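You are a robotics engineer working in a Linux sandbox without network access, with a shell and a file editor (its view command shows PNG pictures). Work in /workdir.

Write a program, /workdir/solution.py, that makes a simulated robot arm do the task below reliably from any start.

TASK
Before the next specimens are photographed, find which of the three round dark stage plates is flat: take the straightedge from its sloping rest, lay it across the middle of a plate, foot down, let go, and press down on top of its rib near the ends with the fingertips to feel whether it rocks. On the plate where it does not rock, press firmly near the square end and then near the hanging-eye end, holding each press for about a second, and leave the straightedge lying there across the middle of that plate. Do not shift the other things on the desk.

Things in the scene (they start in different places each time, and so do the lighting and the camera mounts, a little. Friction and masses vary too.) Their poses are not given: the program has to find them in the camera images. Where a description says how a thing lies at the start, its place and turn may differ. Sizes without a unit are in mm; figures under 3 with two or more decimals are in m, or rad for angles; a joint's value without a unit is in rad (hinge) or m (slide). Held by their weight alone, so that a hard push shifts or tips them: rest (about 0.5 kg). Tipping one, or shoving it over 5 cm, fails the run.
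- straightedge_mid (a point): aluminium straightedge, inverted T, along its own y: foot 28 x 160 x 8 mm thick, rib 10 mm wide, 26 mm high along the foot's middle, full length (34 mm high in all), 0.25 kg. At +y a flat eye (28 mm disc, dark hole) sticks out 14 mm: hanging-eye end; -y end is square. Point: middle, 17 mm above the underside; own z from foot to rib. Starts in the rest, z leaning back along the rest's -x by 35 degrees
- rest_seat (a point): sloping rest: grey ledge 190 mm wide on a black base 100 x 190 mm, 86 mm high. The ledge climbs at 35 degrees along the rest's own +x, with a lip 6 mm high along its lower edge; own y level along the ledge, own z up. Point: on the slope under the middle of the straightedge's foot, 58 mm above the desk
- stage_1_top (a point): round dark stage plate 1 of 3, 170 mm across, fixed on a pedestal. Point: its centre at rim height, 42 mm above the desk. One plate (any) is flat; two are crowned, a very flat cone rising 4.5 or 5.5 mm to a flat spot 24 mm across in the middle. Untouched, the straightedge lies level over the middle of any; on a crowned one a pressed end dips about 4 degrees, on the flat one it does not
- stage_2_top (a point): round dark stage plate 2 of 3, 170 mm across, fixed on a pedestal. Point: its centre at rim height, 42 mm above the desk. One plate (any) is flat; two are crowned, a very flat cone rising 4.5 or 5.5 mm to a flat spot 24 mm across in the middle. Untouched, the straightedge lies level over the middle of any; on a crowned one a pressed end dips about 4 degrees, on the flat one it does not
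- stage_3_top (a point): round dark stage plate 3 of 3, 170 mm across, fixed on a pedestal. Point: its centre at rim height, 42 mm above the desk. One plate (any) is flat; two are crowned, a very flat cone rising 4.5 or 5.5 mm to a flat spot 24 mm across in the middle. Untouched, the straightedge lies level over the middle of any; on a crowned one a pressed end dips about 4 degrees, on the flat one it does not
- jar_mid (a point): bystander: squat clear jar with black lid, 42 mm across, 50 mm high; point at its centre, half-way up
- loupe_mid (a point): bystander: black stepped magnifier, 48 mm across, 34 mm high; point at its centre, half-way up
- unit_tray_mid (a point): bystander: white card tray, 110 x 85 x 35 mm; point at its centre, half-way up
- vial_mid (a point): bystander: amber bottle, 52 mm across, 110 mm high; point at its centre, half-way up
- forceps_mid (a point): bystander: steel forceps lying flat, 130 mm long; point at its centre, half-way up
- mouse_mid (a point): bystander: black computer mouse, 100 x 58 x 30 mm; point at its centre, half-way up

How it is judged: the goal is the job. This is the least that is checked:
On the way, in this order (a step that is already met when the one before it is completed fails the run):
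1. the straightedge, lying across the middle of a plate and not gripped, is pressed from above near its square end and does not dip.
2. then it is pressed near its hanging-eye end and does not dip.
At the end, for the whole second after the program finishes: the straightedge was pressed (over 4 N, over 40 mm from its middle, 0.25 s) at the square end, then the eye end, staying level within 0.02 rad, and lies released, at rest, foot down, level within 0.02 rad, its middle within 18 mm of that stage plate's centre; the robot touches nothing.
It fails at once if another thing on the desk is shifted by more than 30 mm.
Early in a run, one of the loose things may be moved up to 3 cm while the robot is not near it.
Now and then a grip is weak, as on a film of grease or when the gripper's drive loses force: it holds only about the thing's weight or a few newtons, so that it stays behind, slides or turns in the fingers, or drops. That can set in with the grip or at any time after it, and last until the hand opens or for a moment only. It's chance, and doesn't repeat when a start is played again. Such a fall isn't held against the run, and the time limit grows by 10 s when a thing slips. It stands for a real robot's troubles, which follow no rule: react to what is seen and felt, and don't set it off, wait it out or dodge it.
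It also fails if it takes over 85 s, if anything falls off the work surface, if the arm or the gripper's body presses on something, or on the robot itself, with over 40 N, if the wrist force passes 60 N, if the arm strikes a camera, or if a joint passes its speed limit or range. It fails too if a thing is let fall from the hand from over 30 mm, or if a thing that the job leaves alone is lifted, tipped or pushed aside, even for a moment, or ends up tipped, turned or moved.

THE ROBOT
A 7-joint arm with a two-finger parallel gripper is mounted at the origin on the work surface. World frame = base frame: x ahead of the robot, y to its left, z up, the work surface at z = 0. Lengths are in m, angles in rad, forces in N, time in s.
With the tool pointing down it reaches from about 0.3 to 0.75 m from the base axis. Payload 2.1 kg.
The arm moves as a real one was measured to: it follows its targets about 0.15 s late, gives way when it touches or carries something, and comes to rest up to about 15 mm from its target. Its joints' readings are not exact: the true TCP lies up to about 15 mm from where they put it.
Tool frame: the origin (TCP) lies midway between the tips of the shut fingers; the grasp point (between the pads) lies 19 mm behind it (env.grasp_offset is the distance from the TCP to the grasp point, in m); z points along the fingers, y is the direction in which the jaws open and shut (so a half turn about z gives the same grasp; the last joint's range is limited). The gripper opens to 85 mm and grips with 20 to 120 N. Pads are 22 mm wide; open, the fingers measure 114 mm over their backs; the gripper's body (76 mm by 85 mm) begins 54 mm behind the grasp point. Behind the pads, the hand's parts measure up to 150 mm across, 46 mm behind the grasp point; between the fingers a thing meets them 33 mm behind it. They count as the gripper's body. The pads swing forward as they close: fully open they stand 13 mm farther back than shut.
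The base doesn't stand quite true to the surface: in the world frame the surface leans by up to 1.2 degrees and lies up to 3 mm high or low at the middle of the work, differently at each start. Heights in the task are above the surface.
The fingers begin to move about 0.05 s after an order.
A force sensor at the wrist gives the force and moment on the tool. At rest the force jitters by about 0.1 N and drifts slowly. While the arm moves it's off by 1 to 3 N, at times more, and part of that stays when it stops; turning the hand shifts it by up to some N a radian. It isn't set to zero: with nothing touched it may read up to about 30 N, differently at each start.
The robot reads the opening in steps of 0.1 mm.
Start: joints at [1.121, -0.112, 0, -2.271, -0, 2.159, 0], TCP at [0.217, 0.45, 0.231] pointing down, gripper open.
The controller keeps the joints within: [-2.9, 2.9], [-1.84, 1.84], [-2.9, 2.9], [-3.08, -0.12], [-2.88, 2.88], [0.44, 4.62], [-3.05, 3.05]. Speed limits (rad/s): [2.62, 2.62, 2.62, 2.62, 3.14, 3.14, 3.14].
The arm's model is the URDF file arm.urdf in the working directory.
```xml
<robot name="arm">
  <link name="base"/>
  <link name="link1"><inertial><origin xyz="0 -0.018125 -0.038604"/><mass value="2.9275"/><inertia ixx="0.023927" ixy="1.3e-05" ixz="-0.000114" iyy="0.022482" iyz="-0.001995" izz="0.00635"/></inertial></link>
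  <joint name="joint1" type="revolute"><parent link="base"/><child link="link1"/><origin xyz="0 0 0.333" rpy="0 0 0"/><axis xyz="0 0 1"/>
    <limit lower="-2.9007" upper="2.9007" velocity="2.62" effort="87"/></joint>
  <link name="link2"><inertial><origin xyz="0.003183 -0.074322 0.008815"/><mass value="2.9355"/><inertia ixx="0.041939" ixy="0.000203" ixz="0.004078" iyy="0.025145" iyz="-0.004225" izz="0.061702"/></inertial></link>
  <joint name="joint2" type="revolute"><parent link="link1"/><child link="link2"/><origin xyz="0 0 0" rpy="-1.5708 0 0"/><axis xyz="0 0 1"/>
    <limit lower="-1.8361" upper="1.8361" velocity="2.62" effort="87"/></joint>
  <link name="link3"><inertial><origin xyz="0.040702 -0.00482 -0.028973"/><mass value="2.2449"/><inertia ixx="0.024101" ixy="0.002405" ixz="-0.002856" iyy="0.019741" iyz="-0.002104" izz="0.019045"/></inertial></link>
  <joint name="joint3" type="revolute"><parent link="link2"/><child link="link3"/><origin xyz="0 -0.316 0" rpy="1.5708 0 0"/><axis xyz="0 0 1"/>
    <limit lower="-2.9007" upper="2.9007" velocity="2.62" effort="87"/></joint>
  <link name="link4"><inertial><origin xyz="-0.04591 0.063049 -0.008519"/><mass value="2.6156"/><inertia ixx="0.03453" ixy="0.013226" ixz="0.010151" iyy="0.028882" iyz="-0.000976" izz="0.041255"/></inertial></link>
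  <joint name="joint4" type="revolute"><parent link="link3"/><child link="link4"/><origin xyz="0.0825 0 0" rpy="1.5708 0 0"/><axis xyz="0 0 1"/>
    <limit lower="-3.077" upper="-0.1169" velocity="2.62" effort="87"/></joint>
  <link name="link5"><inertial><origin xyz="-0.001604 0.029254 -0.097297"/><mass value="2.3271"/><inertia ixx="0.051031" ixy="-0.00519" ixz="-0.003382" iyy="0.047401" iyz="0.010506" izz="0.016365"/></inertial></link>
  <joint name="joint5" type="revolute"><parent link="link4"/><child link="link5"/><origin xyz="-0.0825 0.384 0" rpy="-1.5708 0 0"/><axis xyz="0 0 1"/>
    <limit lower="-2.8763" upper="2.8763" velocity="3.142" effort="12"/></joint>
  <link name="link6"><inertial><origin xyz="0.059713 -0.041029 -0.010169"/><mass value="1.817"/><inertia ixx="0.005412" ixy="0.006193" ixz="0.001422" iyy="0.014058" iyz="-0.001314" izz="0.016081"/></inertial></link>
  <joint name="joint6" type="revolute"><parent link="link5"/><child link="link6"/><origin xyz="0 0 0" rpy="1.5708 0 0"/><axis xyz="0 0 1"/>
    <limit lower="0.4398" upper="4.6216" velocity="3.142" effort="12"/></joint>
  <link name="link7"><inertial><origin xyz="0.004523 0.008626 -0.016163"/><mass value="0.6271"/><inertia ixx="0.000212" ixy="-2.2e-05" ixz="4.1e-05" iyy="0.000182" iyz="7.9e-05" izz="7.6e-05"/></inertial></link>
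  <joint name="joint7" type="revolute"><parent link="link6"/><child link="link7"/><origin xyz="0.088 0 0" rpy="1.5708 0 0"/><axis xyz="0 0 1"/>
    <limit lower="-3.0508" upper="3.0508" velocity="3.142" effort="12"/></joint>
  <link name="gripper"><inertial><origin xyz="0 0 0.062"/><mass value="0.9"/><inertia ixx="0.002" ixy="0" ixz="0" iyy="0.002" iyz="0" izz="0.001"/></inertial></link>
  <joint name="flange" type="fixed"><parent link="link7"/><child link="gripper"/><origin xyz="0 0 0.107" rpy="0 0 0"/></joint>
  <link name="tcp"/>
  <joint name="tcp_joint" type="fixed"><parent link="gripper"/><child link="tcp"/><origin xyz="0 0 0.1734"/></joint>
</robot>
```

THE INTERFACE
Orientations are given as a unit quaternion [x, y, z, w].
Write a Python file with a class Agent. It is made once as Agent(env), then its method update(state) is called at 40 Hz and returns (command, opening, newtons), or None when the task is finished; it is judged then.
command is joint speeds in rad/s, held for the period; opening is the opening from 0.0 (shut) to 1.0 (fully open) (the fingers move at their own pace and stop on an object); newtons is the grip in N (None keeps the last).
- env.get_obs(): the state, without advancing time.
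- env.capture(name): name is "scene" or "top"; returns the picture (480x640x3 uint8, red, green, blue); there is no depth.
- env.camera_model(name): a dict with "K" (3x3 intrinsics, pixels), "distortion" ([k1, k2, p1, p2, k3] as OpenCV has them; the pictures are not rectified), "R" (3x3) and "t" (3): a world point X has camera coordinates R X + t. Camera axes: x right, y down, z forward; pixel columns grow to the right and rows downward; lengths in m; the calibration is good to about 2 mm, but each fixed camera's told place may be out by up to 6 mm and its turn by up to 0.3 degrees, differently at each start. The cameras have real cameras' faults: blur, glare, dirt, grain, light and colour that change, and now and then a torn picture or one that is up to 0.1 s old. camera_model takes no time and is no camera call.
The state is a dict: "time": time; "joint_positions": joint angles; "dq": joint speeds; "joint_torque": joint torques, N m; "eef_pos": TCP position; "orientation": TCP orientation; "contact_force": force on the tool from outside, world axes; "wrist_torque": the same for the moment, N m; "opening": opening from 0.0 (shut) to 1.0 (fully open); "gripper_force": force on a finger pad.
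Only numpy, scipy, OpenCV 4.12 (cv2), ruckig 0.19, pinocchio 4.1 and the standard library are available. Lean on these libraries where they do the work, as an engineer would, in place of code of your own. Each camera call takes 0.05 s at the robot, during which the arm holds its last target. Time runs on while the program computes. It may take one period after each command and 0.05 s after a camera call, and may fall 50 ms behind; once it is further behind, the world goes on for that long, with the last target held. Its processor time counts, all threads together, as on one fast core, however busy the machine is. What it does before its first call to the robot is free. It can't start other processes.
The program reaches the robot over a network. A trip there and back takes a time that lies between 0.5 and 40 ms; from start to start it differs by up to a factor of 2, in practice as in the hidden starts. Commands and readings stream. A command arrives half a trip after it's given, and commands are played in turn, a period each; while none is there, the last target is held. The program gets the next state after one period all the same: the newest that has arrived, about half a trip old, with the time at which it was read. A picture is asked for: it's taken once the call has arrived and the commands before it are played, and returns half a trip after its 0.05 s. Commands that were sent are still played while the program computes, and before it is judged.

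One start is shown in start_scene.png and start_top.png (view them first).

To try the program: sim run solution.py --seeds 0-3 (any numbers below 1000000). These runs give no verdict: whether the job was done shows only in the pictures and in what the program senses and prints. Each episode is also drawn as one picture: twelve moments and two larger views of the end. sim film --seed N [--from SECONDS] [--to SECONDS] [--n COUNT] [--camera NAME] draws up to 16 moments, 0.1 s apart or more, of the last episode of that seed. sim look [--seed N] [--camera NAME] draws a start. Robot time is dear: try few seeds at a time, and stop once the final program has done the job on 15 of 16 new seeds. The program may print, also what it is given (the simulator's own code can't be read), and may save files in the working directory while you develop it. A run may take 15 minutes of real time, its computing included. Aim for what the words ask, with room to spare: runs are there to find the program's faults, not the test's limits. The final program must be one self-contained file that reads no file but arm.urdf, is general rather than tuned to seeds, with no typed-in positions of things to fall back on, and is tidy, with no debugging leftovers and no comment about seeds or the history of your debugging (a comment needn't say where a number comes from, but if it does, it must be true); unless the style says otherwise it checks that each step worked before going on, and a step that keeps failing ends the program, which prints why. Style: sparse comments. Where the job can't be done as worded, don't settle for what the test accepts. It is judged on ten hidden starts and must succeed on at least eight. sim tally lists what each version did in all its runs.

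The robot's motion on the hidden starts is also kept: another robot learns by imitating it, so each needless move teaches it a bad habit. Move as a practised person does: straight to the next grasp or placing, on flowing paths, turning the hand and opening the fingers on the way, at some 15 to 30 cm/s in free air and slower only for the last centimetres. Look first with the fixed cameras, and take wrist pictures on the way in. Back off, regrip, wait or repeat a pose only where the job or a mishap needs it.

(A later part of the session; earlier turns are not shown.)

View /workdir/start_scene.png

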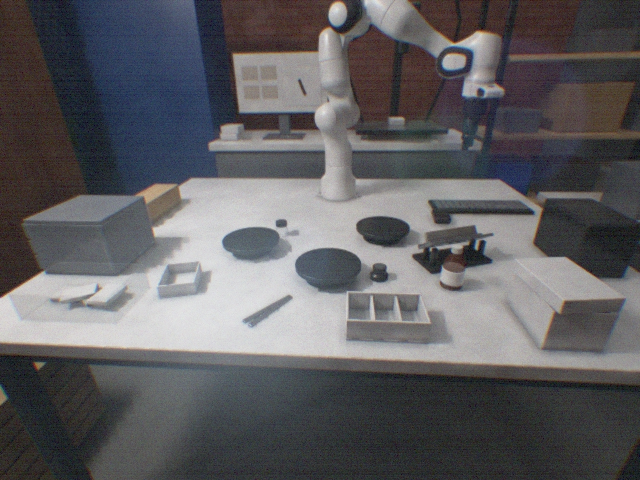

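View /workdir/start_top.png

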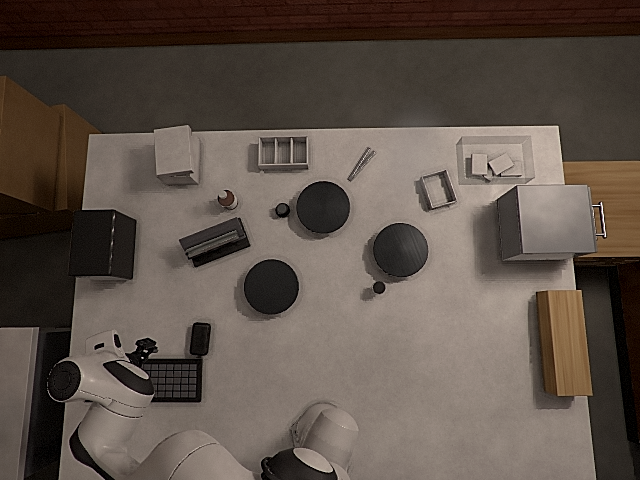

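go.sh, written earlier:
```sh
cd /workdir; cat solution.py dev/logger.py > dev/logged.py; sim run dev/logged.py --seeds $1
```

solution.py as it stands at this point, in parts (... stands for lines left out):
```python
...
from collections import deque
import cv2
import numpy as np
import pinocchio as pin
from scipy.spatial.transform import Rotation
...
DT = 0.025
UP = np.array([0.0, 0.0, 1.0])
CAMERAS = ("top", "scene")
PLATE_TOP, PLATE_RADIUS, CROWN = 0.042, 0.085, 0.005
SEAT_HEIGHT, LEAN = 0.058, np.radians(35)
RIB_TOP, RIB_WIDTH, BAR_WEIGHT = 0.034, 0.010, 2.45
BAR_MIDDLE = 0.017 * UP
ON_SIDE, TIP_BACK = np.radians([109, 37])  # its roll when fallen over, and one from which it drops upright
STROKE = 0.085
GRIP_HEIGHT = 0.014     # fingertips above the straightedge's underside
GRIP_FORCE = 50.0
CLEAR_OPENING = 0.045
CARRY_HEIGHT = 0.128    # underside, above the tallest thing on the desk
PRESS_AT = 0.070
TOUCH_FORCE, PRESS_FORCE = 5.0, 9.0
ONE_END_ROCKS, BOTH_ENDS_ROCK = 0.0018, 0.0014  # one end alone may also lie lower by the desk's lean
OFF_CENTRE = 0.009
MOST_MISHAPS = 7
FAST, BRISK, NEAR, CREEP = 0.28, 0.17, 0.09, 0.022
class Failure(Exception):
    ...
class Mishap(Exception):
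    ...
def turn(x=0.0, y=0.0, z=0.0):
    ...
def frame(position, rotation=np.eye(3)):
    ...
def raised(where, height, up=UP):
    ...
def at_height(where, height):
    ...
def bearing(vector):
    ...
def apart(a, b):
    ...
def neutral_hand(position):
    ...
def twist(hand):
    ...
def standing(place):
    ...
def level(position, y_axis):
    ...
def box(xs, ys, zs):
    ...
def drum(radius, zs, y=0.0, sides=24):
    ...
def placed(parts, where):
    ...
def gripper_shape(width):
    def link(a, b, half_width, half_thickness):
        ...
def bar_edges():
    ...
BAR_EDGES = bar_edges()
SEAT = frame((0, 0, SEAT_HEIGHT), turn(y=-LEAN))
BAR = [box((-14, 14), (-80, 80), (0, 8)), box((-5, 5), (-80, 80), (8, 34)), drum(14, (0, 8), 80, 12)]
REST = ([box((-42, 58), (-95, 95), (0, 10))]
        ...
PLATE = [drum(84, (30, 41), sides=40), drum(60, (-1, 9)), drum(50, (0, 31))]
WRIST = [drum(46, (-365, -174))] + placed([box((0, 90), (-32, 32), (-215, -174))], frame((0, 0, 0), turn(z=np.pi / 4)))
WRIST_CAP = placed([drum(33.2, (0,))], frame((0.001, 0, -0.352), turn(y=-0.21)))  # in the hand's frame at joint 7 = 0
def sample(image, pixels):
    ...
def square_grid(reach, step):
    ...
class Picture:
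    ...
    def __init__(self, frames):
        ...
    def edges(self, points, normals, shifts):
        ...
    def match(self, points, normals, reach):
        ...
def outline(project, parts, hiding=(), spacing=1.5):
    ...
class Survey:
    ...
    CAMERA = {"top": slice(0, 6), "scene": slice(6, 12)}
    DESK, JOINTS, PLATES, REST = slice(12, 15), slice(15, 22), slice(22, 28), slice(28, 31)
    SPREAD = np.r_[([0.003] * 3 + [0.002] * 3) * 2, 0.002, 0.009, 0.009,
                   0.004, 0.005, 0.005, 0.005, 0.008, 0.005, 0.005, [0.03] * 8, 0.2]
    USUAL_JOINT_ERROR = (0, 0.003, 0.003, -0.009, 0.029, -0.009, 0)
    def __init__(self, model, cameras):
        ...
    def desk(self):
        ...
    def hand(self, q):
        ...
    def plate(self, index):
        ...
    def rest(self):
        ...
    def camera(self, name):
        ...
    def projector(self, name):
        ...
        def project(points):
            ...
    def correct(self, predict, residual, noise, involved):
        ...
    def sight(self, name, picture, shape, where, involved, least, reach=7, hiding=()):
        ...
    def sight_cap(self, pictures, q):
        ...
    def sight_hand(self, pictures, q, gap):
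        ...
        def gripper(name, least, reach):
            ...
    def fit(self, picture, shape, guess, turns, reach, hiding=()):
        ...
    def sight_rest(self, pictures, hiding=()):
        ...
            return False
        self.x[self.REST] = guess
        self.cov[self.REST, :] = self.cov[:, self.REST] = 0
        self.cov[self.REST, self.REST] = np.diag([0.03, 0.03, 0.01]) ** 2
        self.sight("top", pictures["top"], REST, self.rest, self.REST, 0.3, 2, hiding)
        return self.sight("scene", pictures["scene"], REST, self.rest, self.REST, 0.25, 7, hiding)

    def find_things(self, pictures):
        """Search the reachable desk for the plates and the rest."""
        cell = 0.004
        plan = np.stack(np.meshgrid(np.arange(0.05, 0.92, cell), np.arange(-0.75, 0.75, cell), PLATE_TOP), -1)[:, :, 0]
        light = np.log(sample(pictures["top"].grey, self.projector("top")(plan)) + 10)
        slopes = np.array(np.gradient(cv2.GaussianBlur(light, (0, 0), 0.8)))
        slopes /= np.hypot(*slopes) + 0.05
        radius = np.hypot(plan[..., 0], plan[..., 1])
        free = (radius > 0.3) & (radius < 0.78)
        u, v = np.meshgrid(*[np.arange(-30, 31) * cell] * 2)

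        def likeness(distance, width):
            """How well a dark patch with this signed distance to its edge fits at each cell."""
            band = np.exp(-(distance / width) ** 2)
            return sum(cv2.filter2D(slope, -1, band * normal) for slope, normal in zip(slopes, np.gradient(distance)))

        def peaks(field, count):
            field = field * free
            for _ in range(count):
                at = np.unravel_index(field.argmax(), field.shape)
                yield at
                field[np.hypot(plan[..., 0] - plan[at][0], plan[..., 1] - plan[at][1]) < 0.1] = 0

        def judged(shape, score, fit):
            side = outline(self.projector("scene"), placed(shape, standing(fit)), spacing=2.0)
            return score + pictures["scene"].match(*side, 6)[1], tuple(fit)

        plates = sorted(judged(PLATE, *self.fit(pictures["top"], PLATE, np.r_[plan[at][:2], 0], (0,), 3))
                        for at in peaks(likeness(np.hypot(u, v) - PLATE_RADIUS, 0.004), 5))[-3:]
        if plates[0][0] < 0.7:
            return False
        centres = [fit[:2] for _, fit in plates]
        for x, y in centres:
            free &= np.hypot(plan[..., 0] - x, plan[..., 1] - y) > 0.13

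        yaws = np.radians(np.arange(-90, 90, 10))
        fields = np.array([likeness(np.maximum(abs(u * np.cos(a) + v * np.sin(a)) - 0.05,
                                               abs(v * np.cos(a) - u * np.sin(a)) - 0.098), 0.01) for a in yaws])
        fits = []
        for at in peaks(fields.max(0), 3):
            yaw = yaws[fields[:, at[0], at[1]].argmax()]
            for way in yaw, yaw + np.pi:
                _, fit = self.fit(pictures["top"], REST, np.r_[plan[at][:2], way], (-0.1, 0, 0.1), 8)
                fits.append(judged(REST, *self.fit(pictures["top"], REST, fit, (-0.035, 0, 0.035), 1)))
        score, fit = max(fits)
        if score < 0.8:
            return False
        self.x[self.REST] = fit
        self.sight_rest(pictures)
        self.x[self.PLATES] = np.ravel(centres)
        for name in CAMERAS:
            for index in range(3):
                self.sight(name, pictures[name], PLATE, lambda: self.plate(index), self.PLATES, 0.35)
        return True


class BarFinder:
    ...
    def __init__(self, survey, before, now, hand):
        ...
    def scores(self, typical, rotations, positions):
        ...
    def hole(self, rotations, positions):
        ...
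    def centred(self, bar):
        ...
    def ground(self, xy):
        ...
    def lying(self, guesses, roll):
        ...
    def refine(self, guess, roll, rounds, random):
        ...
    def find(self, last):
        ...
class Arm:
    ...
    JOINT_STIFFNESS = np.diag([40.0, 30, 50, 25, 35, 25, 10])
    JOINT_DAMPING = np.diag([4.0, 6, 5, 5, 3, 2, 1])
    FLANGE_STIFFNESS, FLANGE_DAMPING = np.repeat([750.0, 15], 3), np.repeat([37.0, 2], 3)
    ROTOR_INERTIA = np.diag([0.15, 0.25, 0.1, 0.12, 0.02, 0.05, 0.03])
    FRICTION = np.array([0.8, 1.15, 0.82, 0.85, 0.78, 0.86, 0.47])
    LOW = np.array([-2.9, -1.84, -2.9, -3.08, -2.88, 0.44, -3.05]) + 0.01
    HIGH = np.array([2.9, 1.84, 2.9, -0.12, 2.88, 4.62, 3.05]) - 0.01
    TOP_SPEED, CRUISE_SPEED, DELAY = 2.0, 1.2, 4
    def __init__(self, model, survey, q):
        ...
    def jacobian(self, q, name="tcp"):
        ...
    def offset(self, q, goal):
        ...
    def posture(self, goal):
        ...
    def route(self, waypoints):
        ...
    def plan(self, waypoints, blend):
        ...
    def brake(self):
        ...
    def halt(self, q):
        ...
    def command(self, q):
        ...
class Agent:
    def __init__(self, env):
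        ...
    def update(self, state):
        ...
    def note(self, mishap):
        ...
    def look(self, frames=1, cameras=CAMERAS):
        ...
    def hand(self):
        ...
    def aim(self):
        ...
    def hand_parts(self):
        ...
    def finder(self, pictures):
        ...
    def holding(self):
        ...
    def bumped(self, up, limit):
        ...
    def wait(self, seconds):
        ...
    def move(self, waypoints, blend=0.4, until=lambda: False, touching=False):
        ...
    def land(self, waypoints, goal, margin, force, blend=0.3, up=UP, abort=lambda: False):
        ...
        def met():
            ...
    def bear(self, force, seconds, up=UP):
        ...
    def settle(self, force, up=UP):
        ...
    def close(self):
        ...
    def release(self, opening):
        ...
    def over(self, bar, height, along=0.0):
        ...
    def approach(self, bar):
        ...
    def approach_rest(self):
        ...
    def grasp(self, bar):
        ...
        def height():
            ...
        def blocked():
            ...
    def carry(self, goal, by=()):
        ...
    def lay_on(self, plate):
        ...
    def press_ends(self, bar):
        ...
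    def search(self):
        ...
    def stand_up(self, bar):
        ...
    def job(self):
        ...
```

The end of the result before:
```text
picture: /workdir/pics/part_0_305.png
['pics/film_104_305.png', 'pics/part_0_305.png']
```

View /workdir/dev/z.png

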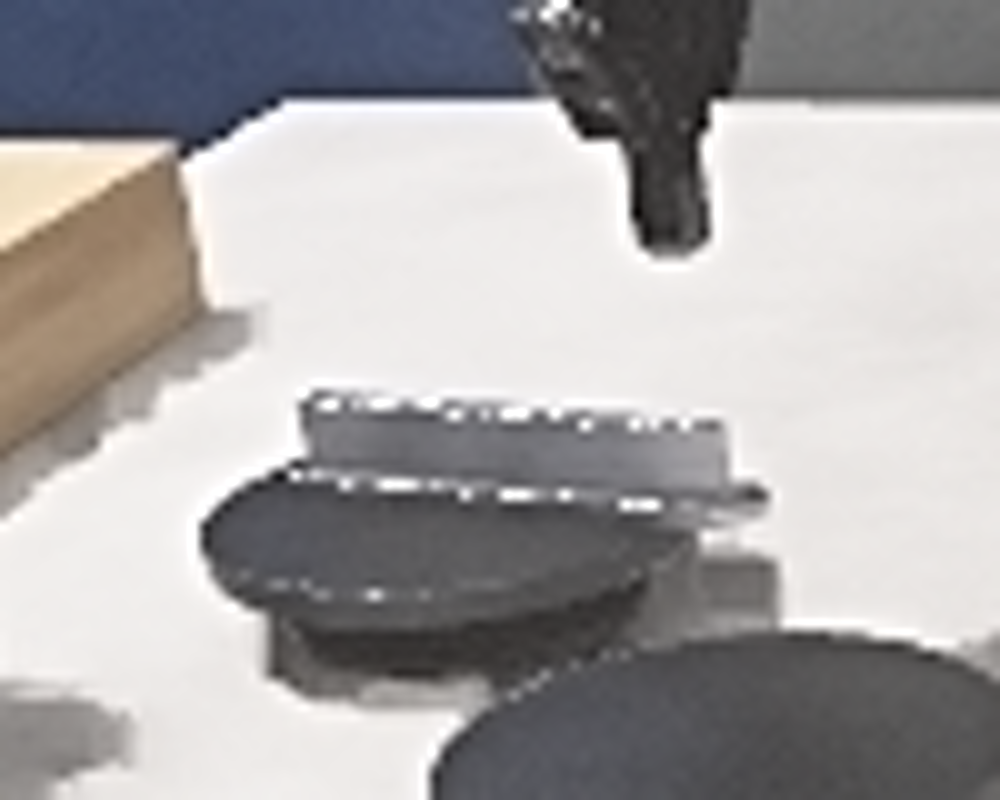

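```bash
cd /workdir && bash dev/go.sh 305; cat > dev/ov.py <<'E'
import sys,glob,os,pickle; sys.path.insert(0,'.')
from solution import *
model=pin.buildModelFromUrdf('arm.urdf')
f=sys.argv[1] if len(sys.argv)>1 else max(glob.glob('dev/data/r*.pkl'),key=os.path.getmtime)
d=pickle.load(open(f,'rb')); L=d['log']; P=d['pics']; s=Survey(model,d['cams'])
rows=[]
for x,pick in (L[1]['x'],0),(L[-1]['x'],-1):
  s.x=x.copy(); print(np.round(1e3*s.x,1))
  for n in CAMERAS:
    im=[p['im'] for p in P if p['n']==n][pick]; pr=s.projector(n); r=[]
    for i in range(3):
        c=pr(s.plate(i).translation+.04*UP).astype(int); o=c-[50,36]
        z=cv2.resize(im[o[1]:o[1]+72,o[0]:o[0]+100],None,fx=5,fy=5,interpolation=cv2.INTER_CUBIC)
        for e in outline(pr,placed(PLATE,s.plate(i)),spacing=3)[0]: cv2.circle(z,tuple(((e-o+.5)*5).astype(int)),1,(255,0,0),-1)
        r.append(z)
    rows.append(np.hstack(r))
cv2.imwrite('dev/z.png',np.vstack(rows)[...,::-1])
E
python3 dev/ov.py
```

View /workdir/dev/z.png

```text
seed 305: ran (34.97 s, 0.21 s of it while the program computed)
  peaks (forces smoothed over 0.04 s; joint_speed as a share of its limit): {'wrist_N': 9.1, 'joint_speed': 0.39}
  printed:
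       plate/scene [-7.8  3. ] 0.68 REJECTED
       along 0 offset [ 0.1  0.7 42. ]
    The plate at (0.53, -0.03) is crowned: dip 3.8 mm.
    Mishap: the straightedge stayed behind
       along 2 offset [-0.8  3.  42. ]
    The plate at (0.63, -0.27) is crowned: dip 2.9 mm.
       along -4 offset [-1.1 -4.  42. ]
    The plate at (0.44, -0.40) is flat: dip 0.2 mm.
       along 0 offset [-1.1 -4.  41.9]
    log r63807_0.pkl
seed 305 drawn, picture: /workdir/pics/film_105_305.png
1 run
[-2.500e+00 -1.200e+00  1.000e-01  2.000e-01 -1.100e+00  1.100e+00
 -9.000e-01 -1.100e+00 -9.000e-01  5.000e-01 -5.000e-01 -1.100e+00
  3.000e-01  2.020e+01  2.700e+00 -7.000e-01  3.400e+00  1.900e+00
 -7.400e+00  2.960e+01 -9.200e+00  0.000e+00  4.398e+02 -3.977e+02
  6.351e+02 -2.720e+02  5.306e+02 -2.990e+01  5.888e+02  1.739e+02
 -1.745e+02]
[-3.000e+00 -4.000e-01  2.300e+00  1.100e+00 -1.400e+00  1.600e+00
 -1.000e-01 -9.000e-01 -5.000e-01  5.000e-01 -2.000e-01 -1.500e+00
  3.000e-01  2.110e+01  1.700e+00 -3.000e-01  3.500e+00  3.200e+00
 -9.100e+00  3.030e+01 -9.300e+00 -0.000e+00  4.392e+02 -3.994e+02
  6.347e+02 -2.733e+02  5.301e+02 -3.090e+01  5.886e+02  1.731e+02
 -1.745e+02]
```

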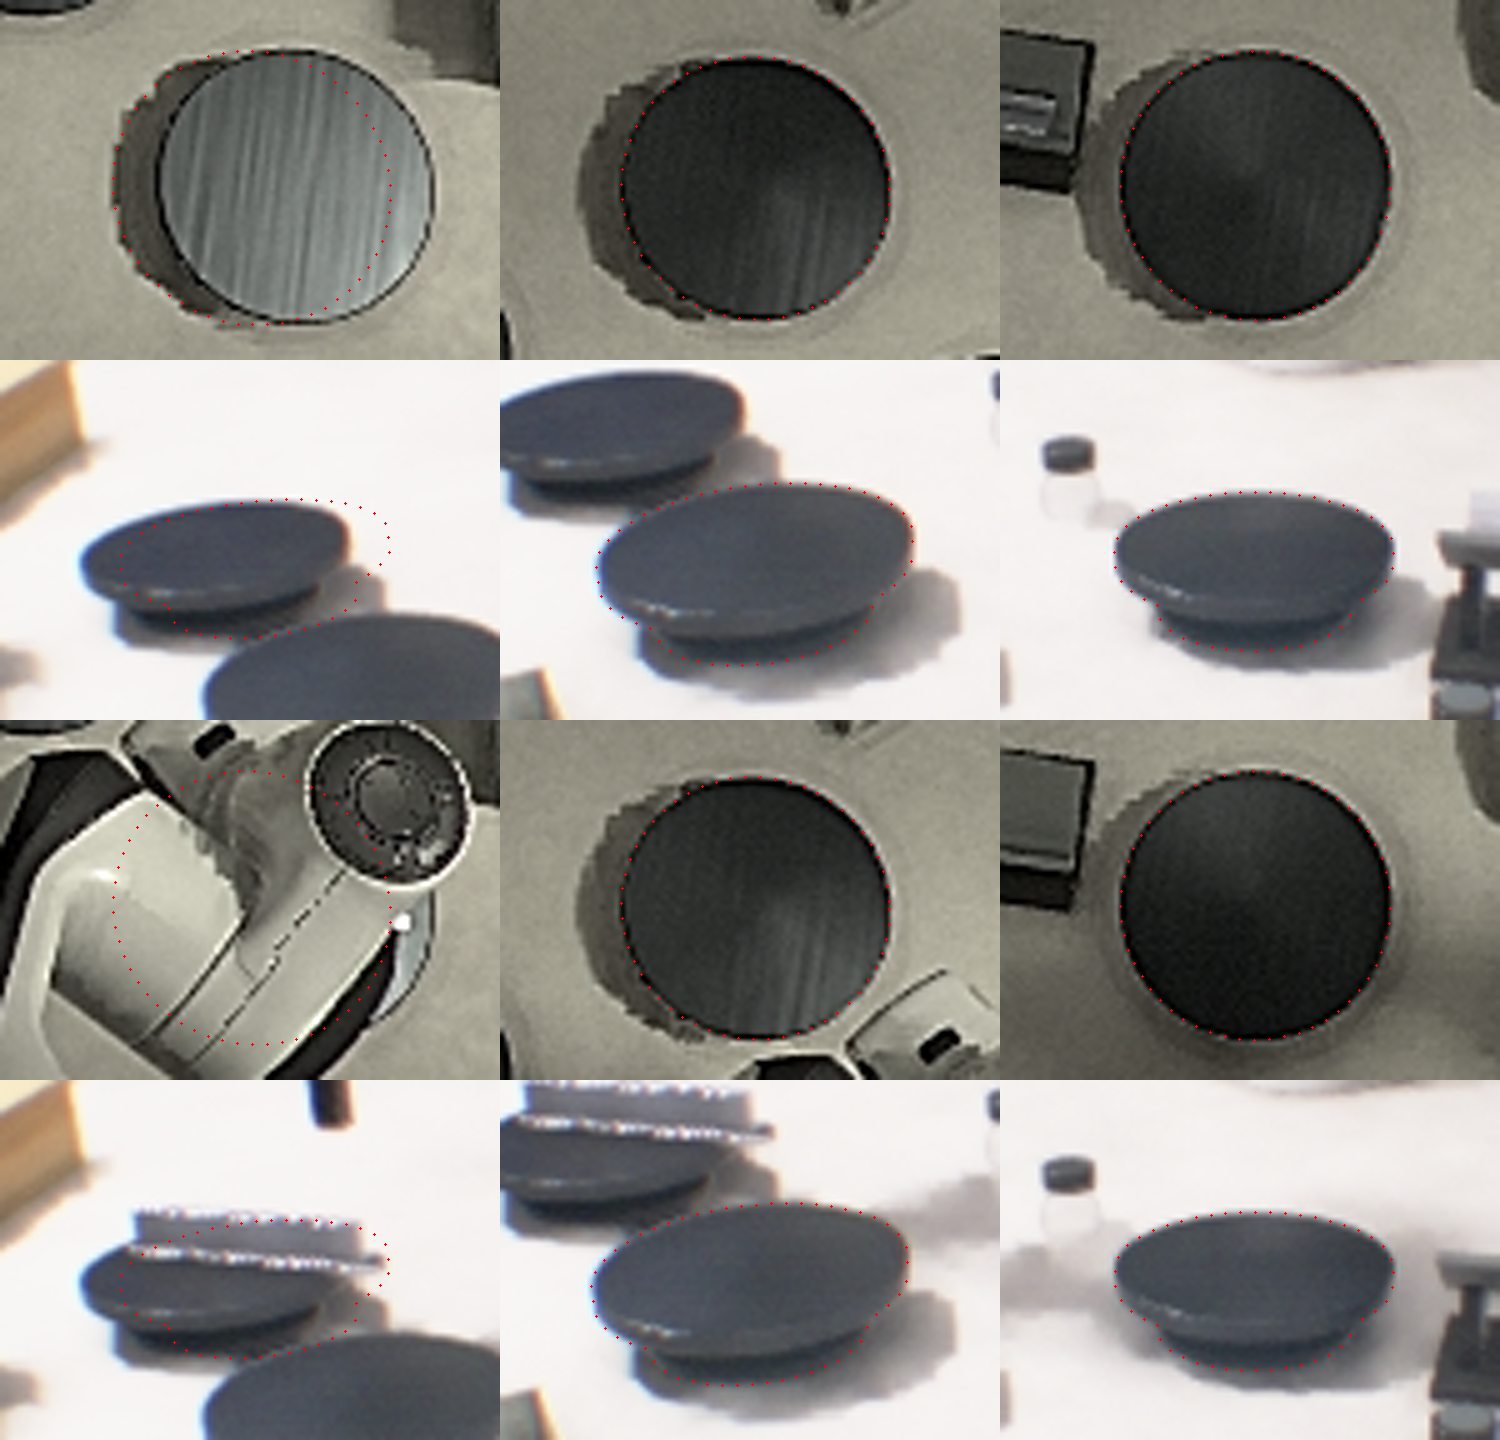

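```bash
cd /workdir && ls dev dev/data | head -150 | tr '\n' ' '; echo; for f in dev/*.py; do grep -l "find_things" $f; done
```

```text
dev: armsim.py ba.py ba2.py cen.py data drop.sh dropped.py dropper.py dv.py ends.png ends.py explore.py go.sh grab.py hv.py id.py logged.py logger.py ov.py p.png p0.png pl.py plot.py prev_solution.py qa.py relay.py relayed.py sheet.py sheet_scene.png sheet_top.png t1.py t10.py t11.py t12.py t13.py t14.py t15.py t16.py t17.py t2.py t3.py t4.py t5.py t6.py t7.py t8.py t9.py turned.py turner.py vis.py z.png z2.png z_scene.png z_top.png zoom.py  dev/data: e000.pkl g000.pkl g001.pkl g002.pkl g003.pkl g004.pkl g005.pkl g006.pkl g007.pkl g008.pkl g009.pkl g010.pkl g011.pkl g012.pkl g013.pkl g014.pkl g015.pkl g10859.pkl g12079.pkl g13568.pkl g15507.pkl g17189.pkl g20708.pkl g23187.pkl g26555.pkl g31147.pkl g31197.pkl g36588.pkl g41504.pkl g41807.pkl g44906.pkl g47459.pkl g52267.pkl g53221.pkl g56124.pkl g59222.pkl g66366.pkl g68924.pkl g70460.pkl g73774.pkl g77477.pkl g80785.pkl g84388.pkl g85696.pkl g89674.pkl g89898.pkl g90325.pkl g93427.pkl g95688.pkl r02692_0.pkl r04585_0.pkl r10778_0.pkl r17595_0.pkl r17595_1.pkl r19240_0.pkl r19240_1.pkl r19240_2.pkl r19240_3.pkl r23696_0.pkl r23696_1.pkl r24611_0.pkl r28633_0.pkl r28633_1.pkl r28633_2.pkl r30326_0.pkl r30326_1.pkl r30560_0.pkl r36805_0.pkl r36805_1.pkl r36805_2.pkl r36805_3.pkl r36805_4.pkl r40115_0.pkl r40223_0.pkl r40223_1.pkl r51032_0.pkl r51032_1.pkl r61244_0.pkl r63807_0.pkl r74409_0.pkl r74409_1.pkl r76888_0.pkl r76888_1.pkl r80491_0.pkl r82853_0.pkl r94427_0.pkl r94518_0.pkl r94518_1.pkl r99906_0.pkl 
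dev/ba.py
dev/ba2.py
dev/dropped.py
dev/logged.py
dev/prev_solution.py
dev/relayed.py
dev/t12.py
dev/t15.py
dev/t9.py
dev/turned.py
```

```bash
cd /workdir && cat dev/grab.py dev/t15.py; cat > dev/starts.py <<'E'
import sys,glob,os,pickle; sys.path.insert(0,'.')
import numpy as np
def starts():
    seen=set()
    for f in sorted(glob.glob('dev/data/g*.pkl'))+sorted(glob.glob('dev/data/r*.pkl')):
        d=pickle.load(open(f,'rb')); key=round(float(d['cams']['top']['t'][0]),7)
        if key in seen: continue
        seen.add(key); yield os.path.basename(f)[:-4],d
if __name__=='__main__':
    for n,d in starts(): print(n,list(d))
E
python3 dev/starts.py | awk '{print $2,$3,$4,$5,$6}' | sort | uniq -c
```

```text
import numpy as np, pickle, os, time, glob
class Agent:
    def __init__(s, env):
        s.env=env
    def update(s, st):
        e=s.env
        d={'st':st,'go':e.grasp_offset}
        for n in ('top','scene'):
            d[n+'_cam']=e.camera_model(n); d[n]=[]
        for i in range(3):
            for n in ('top','scene'): d[n].append(e.capture(n))
        k=int(abs(d['top_cam']['t'][0])*1e7)%100000+1000
        pickle.dump(d,open(f'/workdir/dev/data/g{k:03d}.pkl','wb'))


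        return None
import sys;sys.path[:0]=['.','dev']
from hv import *
V=[]
for f in sorted(glob.glob('dev/data/g*.pkl'))[::2]:
    d=pickle.load(open(f,'rb')); s=Survey(m,{n:d[n+'_cam'] for n in CAMERAS}); P={n:Picture(d[n]) for n in CAMERAS}; s.find_things(P)
    V+=[(s.projector('scene'),s.plate(i),P['scene']) for i in range(3)]
sh=lambda p:[drum(p['r'],(p['t'],42),sides=40),drum(p['r1'],(0,p['h1'])),drum(p['r2'],(0,33))]
p=dict(r=85,t=33,r1=60,h1=8,r2=50)
def tot(p,ret=0):
    r=[v[2].match(*outline(v[0],placed(sh(p),v[1])),1) for v in V]; return np.mean([x[ret^1] for x in r],0)
b=tot(p)
for it in range(6):
    for k in p:
        for dd in np.array([1,-1])*(1 if k=='r' else 2 if it<4 else 1):
            q={**p,k:p[k]+dd}; t=tot(q)
            if t>b: p,b=q,t;break
    print(b,p,tot(p,1))
Traceback (most recent call last):
  File "/workdir/dev/starts.py", line 10, in <module>
    for n,d in starts(): print(n,list(d))
               ~~~~~~^^
  File "/workdir/dev/starts.py", line 6, in starts
    d=pickle.load(open(f,'rb')); key=round(float(d['cams']['top']['t'][0]),7)
                                                 ~^^^^^^^^
KeyError: 'cams'
```

```bash
cd /workdir && cat > dev/starts.py <<'E'
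import sys,glob,os,pickle; sys.path.insert(0,'.')
import numpy as np
def starts():
    seen=set()
    for f in sorted(glob.glob('dev/data/g*.pkl'))+sorted(glob.glob('dev/data/r*.pkl')):
        d=pickle.load(open(f,'rb')); N=('top','scene')
        cams=d.get('cams') or {n:d[n+'_cam'] for n in N}
        ims={n:d[n] if n in d else [p['im'] for p in d['pics'] if p['n']==n][:3] for n in N}
        key=round(float(cams['top']['t'][0]),7)
        if key in seen: continue
        seen.add(key); yield os.path.basename(f)[:-4],cams,ims
E
cat > dev/t18.py <<'E'
import sys; sys.path[:0]=['.','dev']
from starts import *; from solution import *
from scipy.ndimage import maximum_filter
m=pin.buildModelFromUrdf('arm.urdf'); R=[]; n=0
for name,cams,ims in starts():
    s=Survey(m,cams); P={k:Picture(v) for k,v in ims.items()}; ok=s.find_things(P); n+=1
    for i in range(3):
        o=outline(s.projector('top'),placed(PLATE,s.plate(i))); g=square_grid(14,1.)
        sc=P['top'].edges(*o,g).mean(1).reshape(29,29); pk=np.argwhere((sc==maximum_filter(sc,5))); pk=sorted(pk,key=lambda p:-sc[tuple(p)])[:2]
        sh,ss,_=P['scene'].match(*outline(s.projector('scene'),placed(PLATE,s.plate(i))),7)
        R.append((sc[tuple(pk[0])],f"{name} {ok} {i} top {[(tuple((p-14).tolist()),round(float(sc[tuple(p)]),2)) for p in pk]} scene {sh.round(1)} {ss:.2f}",ss,np.abs(sh).max()))
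print(n)
for r in sorted(R)[:14]: print(r[1])
print()
for r in sorted(R,key=lambda r:r[2])[:10]: print(r[1])
print()
for r in sorted(R,key=lambda r:-r[3])[:8]: print(r[1])
E
python3 dev/t18.py
```

```text
58
g015 True 0 top [((-2, -11), 0.38), ((0, 0), 0.38)] scene [7.8 0.8] 0.65
g68924 True 0 top [((-10, -7), 0.41), ((0, 0), 0.39)] scene [7.8 5. ] 0.55
r63807_0 True 0 top [((0, -1), 0.43), ((0, 10), 0.34)] scene [-7.8  0.2] 0.74
g20708 True 0 top [((0, 0), 0.49), ((11, 0), 0.31)] scene [-0.2 -0.2] 0.89
g53221 True 1 top [((0, 0), 0.5), ((7, -7), 0.22)] scene [-0.   0.2] 0.78
g53221 True 0 top [((0, 0), 0.51), ((7, -7), 0.32)] scene [-0. -0.] 0.70
g89674 True 0 top [((0, 0), 0.51), ((8, 10), 0.39)] scene [-0.   0.4] 0.64
g47459 True 0 top [((0, 0), 0.51), ((1, 10), 0.35)] scene [-0. -0.] 0.69
g53221 True 2 top [((0, 0), 0.57), ((7, -7), 0.3)] scene [-0.2 -0. ] 0.77
r19240_0 True 0 top [((0, 0), 0.57), ((10, 5), 0.37)] scene [ 0.2 -0. ] 0.78
r36805_0 True 0 top [((0, 0), 0.58), ((-2, -7), 0.43)] scene [-0.  -0.2] 0.68
g31147 True 0 top [((0, 0), 0.59), ((11, -7), 0.38)] scene [0.2 0.2] 0.55
r40223_0 True 0 top [((0, 0), 0.61), ((4, -8), 0.42)] scene [-0. -0.] 0.81
g41504 True 0 top [((0, 0), 0.62), ((12, -2), 0.39)] scene [-0.   0.2] 0.76

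r24611_0 True 0 top [((0, 0), 0.93), ((-10, -4), 0.31)] scene [-0.6 -0.4] 0.21
r24611_0 True 1 top [((0, 0), 0.91), ((-10, -4), 0.32)] scene [-0.4 -0.4] 0.25
g41807 True 0 top [((0, 0), 0.86), ((-5, 6), 0.42)] scene [-0.2 -0. ] 0.37
g93427 True 0 top [((0, 0), 0.93), ((-8, -2), 0.33)] scene [-0. -0.] 0.37
g80785 True 1 top [((0, 0), 0.93), ((10, 4), 0.4)] scene [-0.   0.2] 0.37
g85696 True 0 top [((0, 0), 0.87), ((0, -9), 0.39)] scene [-0. -0.] 0.37
g80785 True 0 top [((0, 0), 0.82), ((10, 4), 0.42)] scene [-0.2 -0. ] 0.40
r24611_0 True 2 top [((0, 0), 0.97)] scene [-0.2  0.2] 0.40
g012 True 0 top [((0, 0), 0.73), ((3, -11), 0.41)] scene [-0. -0.] 0.40
g004 True 0 top [((0, 0), 0.93), ((-9, -2), 0.3)] scene [0.2 0.2] 0.41

g015 True 0 top [((-2, -11), 0.38), ((0, 0), 0.38)] scene [7.8 0.8] 0.65
g68924 True 0 top [((-10, -7), 0.41), ((0, 0), 0.39)] scene [7.8 5. ] 0.55
r63807_0 True 0 top [((0, -1), 0.43), ((0, 10), 0.34)] scene [-7.8  0.2] 0.74
r24611_0 True 0 top [((0, 0), 0.93), ((-10, -4), 0.31)] scene [-0.6 -0.4] 0.21
g005 True 1 top [((0, 0), 0.95), ((-1, 9), 0.32)] scene [-0.4 -0.2] 0.85
g13568 True 1 top [((0, 0), 0.95), ((7, 11), 0.29)] scene [-0.  -0.4] 0.78
g44906 True 1 top [((0, 0), 0.92), ((3, -10), 0.39)] scene [-0.  -0.4] 0.85
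g70460 True 0 top [((0, 0), 0.68), ((14, -2), 0.41)] scene [-0.  -0.4] 0.86
```

```bash
cd /workdir && cp solution.py dev/prev_solution.py && python3 - <<'E'
s=open('solution.py').read()
def rep(a,b):
    global s
    assert s.count(a)==1,(a,s.count(a)); s=s.replace(a,b)
rep('''    def find_things(self, pictures):
''','''    def fit_plate(self, pictures, guess, step, slack):
        """Score and (x, y) of the plate near a guess by both cameras, as one alone may take its shadow for it."""
        places = np.insert(guess + square_grid(0.045, step), 2, PLATE_TOP, 1)
        total = 0
        for name, reach in ("top", 0), ("scene", slack):
            project = self.projector(name)
            shifts = project(places) - project(np.r_[guess, PLATE_TOP])
            span = np.ceil(np.abs(shifts).max()) + reach
            points, normals = outline(project, placed(PLATE, frame([*guess, 0])), spacing=2.5)
            scores = pictures[name].edges(points, normals, square_grid(span, 1.0)).mean(1)
            scores = cv2.dilate(scores.reshape(round(2 * span + 1), -1), np.ones((2 * reach + 1,) * 2))
            total = total + sample(scores, shifts[None] + span)[0]
        return total.max(), tuple(places[total.argmax(), :2])

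    def find_things(self, pictures):
''')
s=s.replace("guess, step, slack)","guess, slack)").replace("square_grid(0.045, step)","square_grid(0.045, 0.0015)")
rep('''        light = np.log(sample(pictures["top"].grey, self.projector("top")(plan)) + 10)
        slopes = np.array(np.gradient(cv2.GaussianBlur(light, (0, 0), 0.8)))
        slopes /= np.hypot(*slopes) + 0.05
''','''        slopes = {}
        for name in CAMERAS:
            light = np.log(sample(pictures[name].grey, self.projector(name)(plan)) + 10)
            slope = np.array(np.gradient(cv2.GaussianBlur(light, (0, 0), 0.8)))
            slopes[name] = slope / (np.hypot(*slope) + 0.05)
''')
rep('''        def likeness(distance, width):
            """How well a dark patch with this signed distance to its edge fits at each cell."""
            band = np.exp(-(distance / width) ** 2)
            return sum(cv2.filter2D(slope, -1, band * normal) for slope, normal in zip(slopes, np.gradient(distance)))
''','''        def likeness(distance, width, name="top"):
            """How well a dark patch with this signed distance to its edge fits at each cell."""
            kernels = np.exp(-(distance / width) ** 2) * np.gradient(distance)
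            return sum(cv2.filter2D(slope, -1, kernel) for slope, kernel in zip(slopes[name], kernels))
''')
rep('''        def judged(shape, score, fit):
            side = outline(self.projector("scene"), placed(shape, standing(fit)), spacing=2.0)
            return score + pictures["scene"].match(*side, 6)[1], tuple(fit)

        plates = sorted(judged(PLATE, *self.fit(pictures["top"], PLATE, np.r_[plan[at][:2], 0], (0,), 3))
                        for at in peaks(likeness(np.hypot(u, v) - PLATE_RADIUS, 0.004), 5))[-3:]
        if plates[0][0] < 0.7:
            return False
        centres = [fit[:2] for _, fit in plates]
''','''        discs = sum(likeness(np.hypot(u, v) - PLATE_RADIUS, 0.004, name) for name in CAMERAS)
        plates = sorted((self.fit_plate(pictures, plan[at][:2], 5) for at in peaks(discs, 5)), reverse=True)[:3]
        if plates[-1][0] < 0.7:
            return False
        centres = [centre for _, centre in plates]
''')
rep('''                fits.append(judged(REST, *self.fit(pictures["top"], REST, fit, (-0.035, 0, 0.035), 1)))
''','''                score, fit = self.fit(pictures["top"], REST, fit, (-0.035, 0, 0.035), 1)
                side = outline(self.projector("scene"), placed(REST, standing(fit)), spacing=2.0)
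                fits.append((score + pictures["scene"].match(*side, 6)[1], tuple(fit)))
''')
rep('''        self.x[self.PLATES] = np.ravel(centres)
        for name in CAMERAS:
            for index in range(3):
                self.sight(name, pictures[name], PLATE, lambda: self.plate(index), self.PLATES, 0.35)
        return True
''','''        # The clearest plate first: each one sighted brings the cameras closer together for the next.
        for index, centre in enumerate(centres):
            _, self.x[self.PLATES].reshape(3, 2)[index] = self.fit_plate(pictures, centre, 1)
            seen = [self.sight(name, pictures[name], PLATE, lambda: self.plate(index), self.PLATES, 0.3, reach)
                    for name, reach in (("top", 1), ("scene", 5))]
            if not any(seen):
                return False
        return True
''')
open('solution.py','w').write(s)
E
cat > dev/t19.py <<'E'
import sys,time; sys.path[:0]=['.','dev']
from starts import *; from solution import *; import prev_solution as old
m=pin.buildModelFromUrdf('arm.urdf'); fp=Survey.fit_plate; log=[]
def f(s,p,g,k):
    r=fp(s,p,g,k); log.append((r[0],np.linalg.norm(np.array(r[1])-g))); return r
Survey.fit_plate=f
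sr=Survey.sight_rest; rs=[]
Survey.sight_rest=lambda s,*a:(rs.append(sr(s,*a)),rs[-1])[1]
crops=[];T=[]
for name,cams,ims in starts():
    P={k:Picture(v) for k,v in ims.items()}; s=Survey(m,cams); log.clear(); t=time.process_time(); ok=s.find_things(P); T.append(time.process_time()-t)
    o=old.Survey(m,cams); o.find_things(P)
    d=[min(apart(s.plate(i),o.plate(j)) for j in range(3)) for i in range(3)]
    res=[[P[n].match(*outline(s.projector(n),placed(PLATE,s.plate(i))),2) for i in range(3)] for n in CAMERAS]
    rr=[P[n].match(*outline(s.projector(n),placed(REST,s.rest())),7) for n in CAMERAS]
    print(name,ok,rs[-1],'cand',np.round(sorted([l[0] for l in log[:5]])[::-1],2),'pull',round(1e3*max(l[1] for l in sorted(log[:5])[2:])),'moved',np.round(1e3*np.array(d)),'res',np.round([max(abs(r[0]).max() for r in x) for x in res],1),'rest',round(1e3*apart(s.rest(),o.rest()),1),[(round(float(abs(r[0]).max()),1),round(float(r[1]),2)) for r in rr])
    if max(d)>.004:
        i=int(np.argmax(d)); r=[]
        for n in CAMERAS:
            pr=s.projector(n); c=pr(s.plate(i).translation+.04*UP).astype(int)-[50,40]
            z=cv2.resize(ims[n][0][c[1]:c[1]+80,c[0]:c[0]+100],None,fx=5,fy=5,interpolation=cv2.INTER_CUBIC)
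            for e in outline(pr,placed(PLATE,s.plate(i)),spacing=3)[0]: cv2.circle(z,tuple(((e-c+.5)*5).astype(int)),1,(255,0,0),-1)
            r.append(z)
        crops.append(np.vstack(r))
cv2.imwrite('dev/z.png',np.hstack(crops)[...,::-1]); print(np.mean(T))
E
python3 dev/t19.py
```

View /workdir/dev/z.png

```text
g000 True True cand [1.76 1.67 1.62 0.46 0.4 ] pull 4 moved [0. 0. 0.] res [0.  0.2] rest 0.2 [(0.2, 0.6), (0.2, 0.69)]
g001 True True cand [1.8  1.8  1.79 0.55 0.36] pull 4 moved [0. 0. 0.] res [0.2 0.2] rest 0.1 [(0.2, 0.91), (0.0, 0.59)]
g002 True True cand [1.79 1.78 1.65 0.47 0.45] pull 3 moved [0. 0. 0.] res [0.2 0.2] rest 0.2 [(0.2, 0.8), (0.0, 0.48)]
g003 True True cand [1.65 1.63 1.45 0.68 0.47] pull 4 moved [0. 0. 0.] res [0.2 0.2] rest 0.1 [(0.2, 0.92), (0.2, 0.79)]
g004 True True cand [1.54 1.41 1.32 0.53 0.52] pull 3 moved [0. 0. 0.] res [0.2 0.2] rest 0.1 [(0.2, 0.89), (0.2, 0.68)]
g005 True True cand [1.83 1.75 1.72 0.62 0.41] pull 4 moved [0. 1. 1.] res [0.2 0.4] rest 0.5 [(0.4, 0.77), (0.2, 0.67)]
g006 True True cand [1.75 1.72 1.44 0.61 0.54] pull 3 moved [0. 0. 0.] res [0.  0.2] rest 0.1 [(0.2, 0.95), (0.2, 0.47)]
g007 True True cand [1.71 1.57 1.57 0.5  0.47] pull 3 moved [0. 0. 0.] res [0.2 0.2] rest 0.1 [(0.2, 0.81), (0.2, 0.7)]
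g008 True True cand [1.76 1.53 1.47 0.61 0.52] pull 4 moved [1. 0. 0.] res [0. 0.] rest 0.3 [(0.0, 0.9), (0.0, 0.62)]
g009 True True cand [1.69 1.53 1.33 0.46 0.44] pull 4 moved [0. 0. 1.] res [0.2 0.2] rest 0.3 [(0.2, 0.75), (0.2, 0.75)]
g010 True True cand [1.8  1.76 1.75 0.46 0.41] pull 3 moved [1. 1. 0.] res [0.2 0.2] rest 0.2 [(0.2, 0.8), (0.0, 0.61)]
g011 True True cand [1.69 1.41 1.39 0.47 0.42] pull 4 moved [0. 0. 1.] res [0.2 0.4] rest 0.3 [(0.2, 0.88), (0.2, 0.59)]
g012 True True cand [1.56 1.53 1.1  0.56 0.49] pull 3 moved [0. 0. 0.] res [0.2 0.2] rest 0.3 [(0.0, 0.93), (0.2, 0.43)]
g013 True True cand [1.78 1.73 1.66 0.54 0.46] pull 3 moved [0. 0. 0.] res [0.2 0.2] rest 0.2 [(0.2, 0.89), (0.2, 0.67)]
g014 True True cand [1.74 1.71 1.49 0.56 0.45] pull 3 moved [0. 0. 0.] res [0.2 0. ] rest 0.1 [(0.2, 0.88), (0.2, 0.63)]
g015 True True cand [1.69 1.6  1.07 0.5  0.47] pull 12 moved [ 3.  3. 31.] res [0.4 0.4] rest 2.8 [(0.2, 0.88), (0.2, 0.71)]
g10859 True True cand [1.61 1.53 1.37 0.67 0.5 ] pull 3 moved [1. 0. 0.] res [0.2 0. ] rest 0.1 [(0.0, 0.73), (0.0, 0.7)]
g12079 True True cand [1.75 1.59 1.45 0.62 0.46] pull 3 moved [0. 0. 0.] res [0.2 0.2] rest 0.2 [(0.0, 0.8), (0.0, 0.64)]
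g13568 True True cand [1.72 1.69 1.68 0.43 0.42] pull 4 moved [0. 0. 0.] res [0.2 0.2] rest 0.3 [(0.0, 0.79), (0.2, 0.39)]
g15507 True True cand [1.82 1.7  1.63 0.73 0.48] pull 3 moved [1. 0. 1.] res [0.2 0.2] rest 0.0 [(0.2, 0.92), (0.2, 0.69)]
g17189 True True cand [1.8  1.79 1.78 0.61 0.48] pull 4 moved [0. 0. 0.] res [0.2 0.2] rest 0.1 [(0.2, 0.8), (0.2, 0.7)]
g20708 True True cand [1.62 1.61 1.36 0.56 0.45] pull 6 moved [0. 0. 1.] res [0.2 0.2] rest 0.2 [(0.2, 0.86), (0.2, 0.65)]
g23187 True True cand [1.79 1.66 1.64 0.55 0.49] pull 5 moved [1. 0. 0.] res [0.2 0.2] rest 0.4 [(0.0, 0.81), (0.2, 0.62)]
g26555 True True cand [1.69 1.63 1.51 0.61 0.52] pull 0 moved [0. 0. 0.] res [0.2 0.2] rest 0.1 [(0.0, 0.94), (0.2, 0.8)]
g31147 True True cand [1.6  1.43 1.08 0.63 0.52] pull 3 moved [0. 1. 0.] res [0.2 0.2] rest 0.4 [(0.2, 0.91), (0.2, 0.58)]
g31197 True True cand [1.69 1.66 1.45 0.57 0.32] pull 4 moved [0. 0. 0.] res [0.  0.2] rest 0.1 [(0.0, 0.9), (0.2, 0.68)]
g36588 True True cand [1.72 1.7  1.58 0.46 0.43] pull 3 moved [0. 0. 0.] res [0.2 0.2] rest 0.0 [(0.0, 0.83), (0.2, 0.43)]
g41504 True True cand [1.75 1.62 1.38 0.72 0.65] pull 3 moved [0. 0. 0.] res [0.2 0.2] rest 0.3 [(0.2, 0.92), (0.2, 0.54)]
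g41807 True True cand [1.65 1.52 1.21 0.47 0.47] pull 4 moved [0. 0. 1.] res [0.2 0.2] rest 0.1 [(0.2, 0.9), (0.2, 0.62)]
g44906 True True cand [1.81 1.78 1.57 0.68 0.52] pull 4 moved [0. 1. 1.] res [0.2 0.2] rest 0.2 [(0.2, 0.81), (0.2, 0.65)]
g47459 True True cand [1.73 1.73 1.18 0.55 0.43] pull 4 moved [0. 0. 0.] res [0.  0.2] rest 0.4 [(0.0, 0.63), (0.2, 0.55)]
g52267 True True cand [1.63 1.6  1.26 0.63 0.52] pull 3 moved [0. 0. 0.] res [0.2 0.2] rest 0.2 [(0.2, 0.89), (0.2, 0.48)]
g53221 True True cand [1.3  1.28 1.18 0.77 0.45] pull 3 moved [0. 0. 0.] res [0.2 0.2] rest 0.2 [(0.4, 0.94), (0.2, 0.62)]
g56124 True True cand [1.68 1.45 1.33 0.61 0.55] pull 4 moved [0. 0. 0.] res [0.2 0.4] rest 0.4 [(0.2, 0.78), (0.2, 0.69)]
g59222 True True cand [1.7  1.57 1.38 0.55 0.55] pull 4 moved [0. 0. 0.] res [0.2 0.2] rest 0.1 [(0.2, 0.93), (0.0, 0.5)]
g66366 True True cand [1.79 1.67 1.6  0.59 0.54] pull 3 moved [0. 0. 0.] res [0.2 0.2] rest 0.2 [(0.2, 0.89), (0.0, 0.54)]
g68924 True True cand [1.75 1.68 1.03 0.59 0.51] pull 4 moved [ 2.  2. 37.] res [0.2 0.2] rest 1.8 [(0.2, 0.92), (0.0, 0.58)]
g70460 True True cand [1.69 1.62 1.49 0.7  0.59] pull 3 moved [0. 0. 0.] res [0.2 0.2] rest 0.1 [(0.2, 0.9), (0.0, 0.49)]
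g73774 True True cand [1.53 1.46 1.41 0.59 0.45] pull 0 moved [0. 0. 0.] res [0.2 0.2] rest 0.3 [(0.2, 0.91), (0.0, 0.78)]
g77477 True True cand [1.85 1.73 1.37 0.54 0.44] pull 4 moved [0. 0. 1.] res [0.2 0.2] rest 0.1 [(0.2, 0.9), (0.2, 0.54)]
g80785 True True cand [1.4  1.29 1.18 0.61 0.48] pull 3 moved [0. 0. 0.] res [0.2 0.2] rest 0.3 [(0.2, 0.95), (0.0, 0.58)]
g84388 True True cand [1.61 1.61 1.31 0.68 0.44] pull 7 moved [0. 0. 0.] res [0.2 0.4] rest 0.1 [(0.2, 0.91), (0.2, 0.66)]
g85696 True True cand [1.7  1.61 1.21 0.39 0.33] pull 4 moved [0. 0. 0.] res [0.2 0.4] rest 0.2 [(0.2, 0.86), (0.2, 0.49)]
g89674 True True cand [1.65 1.65 1.16 0.62 0.48] pull 3 moved [0. 0. 0.] res [0.2 0.2] rest 0.1 [(0.2, 0.91), (0.0, 0.63)]
g89898 True True cand [1.82 1.69 1.58 0.55 0.45] pull 3 moved [0. 0. 0.] res [0.2 0.2] rest 0.2 [(0.2, 0.73), (0.2, 0.62)]
g90325 True True cand [1.67 1.66 1.56 0.57 0.46] pull 4 moved [0. 0. 0.] res [0.2 0.2] rest 0.2 [(0.0, 0.85), (0.2, 0.72)]
g93427 True True cand [1.54 1.44 1.26 0.48 0.48] pull 3 moved [0. 0. 0.] res [0.2 0.2] rest 0.1 [(0.4, 0.59), (0.4, 0.55)]
g95688 True True cand [1.71 1.68 1.54 0.59 0.43] pull 4 moved [0. 1. 0.] res [0.4 0.2] rest 0.2 [(0.2, 0.86), (0.0, 0.53)]
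r17595_0 True True cand [1.74 1.66 1.37 0.58 0.57] pull 3 moved [1. 0. 0.] res [0.  0.2] rest 0.2 [(0.0, 0.81), (0.2, 0.58)]
r19240_0 True True cand [1.56 1.52 1.33 0.55 0.38] pull 35 moved [0. 0. 1.] res [0.2 0.2] rest 0.3 [(0.2, 0.92), (0.2, 0.61)]
r24611_0 True True cand [1.36 1.13 1.12 0.47 0.37] pull 3 moved [0. 0. 0.] res [0.  0.6] rest 0.4 [(0.0, 0.69), (0.2, 0.44)]
r30326_0 True True cand [1.8  1.55 1.52 0.54 0.48] pull 3 moved [0. 0. 0.] res [0.2 0.2] rest 0.4 [(0.2, 0.75), (0.2, 0.69)]
r36805_0 True True cand [1.72 1.34 1.25 0.64 0.53] pull 4 moved [0. 0. 0.] res [0.2 0.2] rest 0.2 [(0.2, 0.92), (0.2, 0.69)]
r40223_0 True True cand [1.8  1.65 1.37 0.73 0.48] pull 6 moved [0. 0. 0.] res [0.  0.2] rest 0.3 [(0.4, 0.89), (0.0, 0.64)]
r63807_0 True True cand [1.67 1.37 1.11 0.55 0.49] pull 27 moved [ 1.  1. 29.] res [0.4 0.2] rest 0.5 [(0.2, 0.87), (0.2, 0.65)]
r80491_0 True True cand [1.78 1.72 1.68 0.53 0.46] pull 4 moved [0. 0. 0.] res [0.  0.2] rest 0.2 [(0.2, 0.9), (0.2, 0.49)]
r94427_0 True True cand [1.7  1.63 1.52 0.61 0.58] pull 3 moved [0. 0. 0.] res [0.2 0.2] rest 0.2 [(0.0, 0.9), (0.2, 0.75)]
r94518_0 True True cand [1.84 1.82 1.68 0.47 0.4 ] pull 3 moved [0. 0. 0.] res [0.2 0.2] rest 0.1 [(0.2, 0.87), (0.0, 0.7)]
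0.31154457849999984
```

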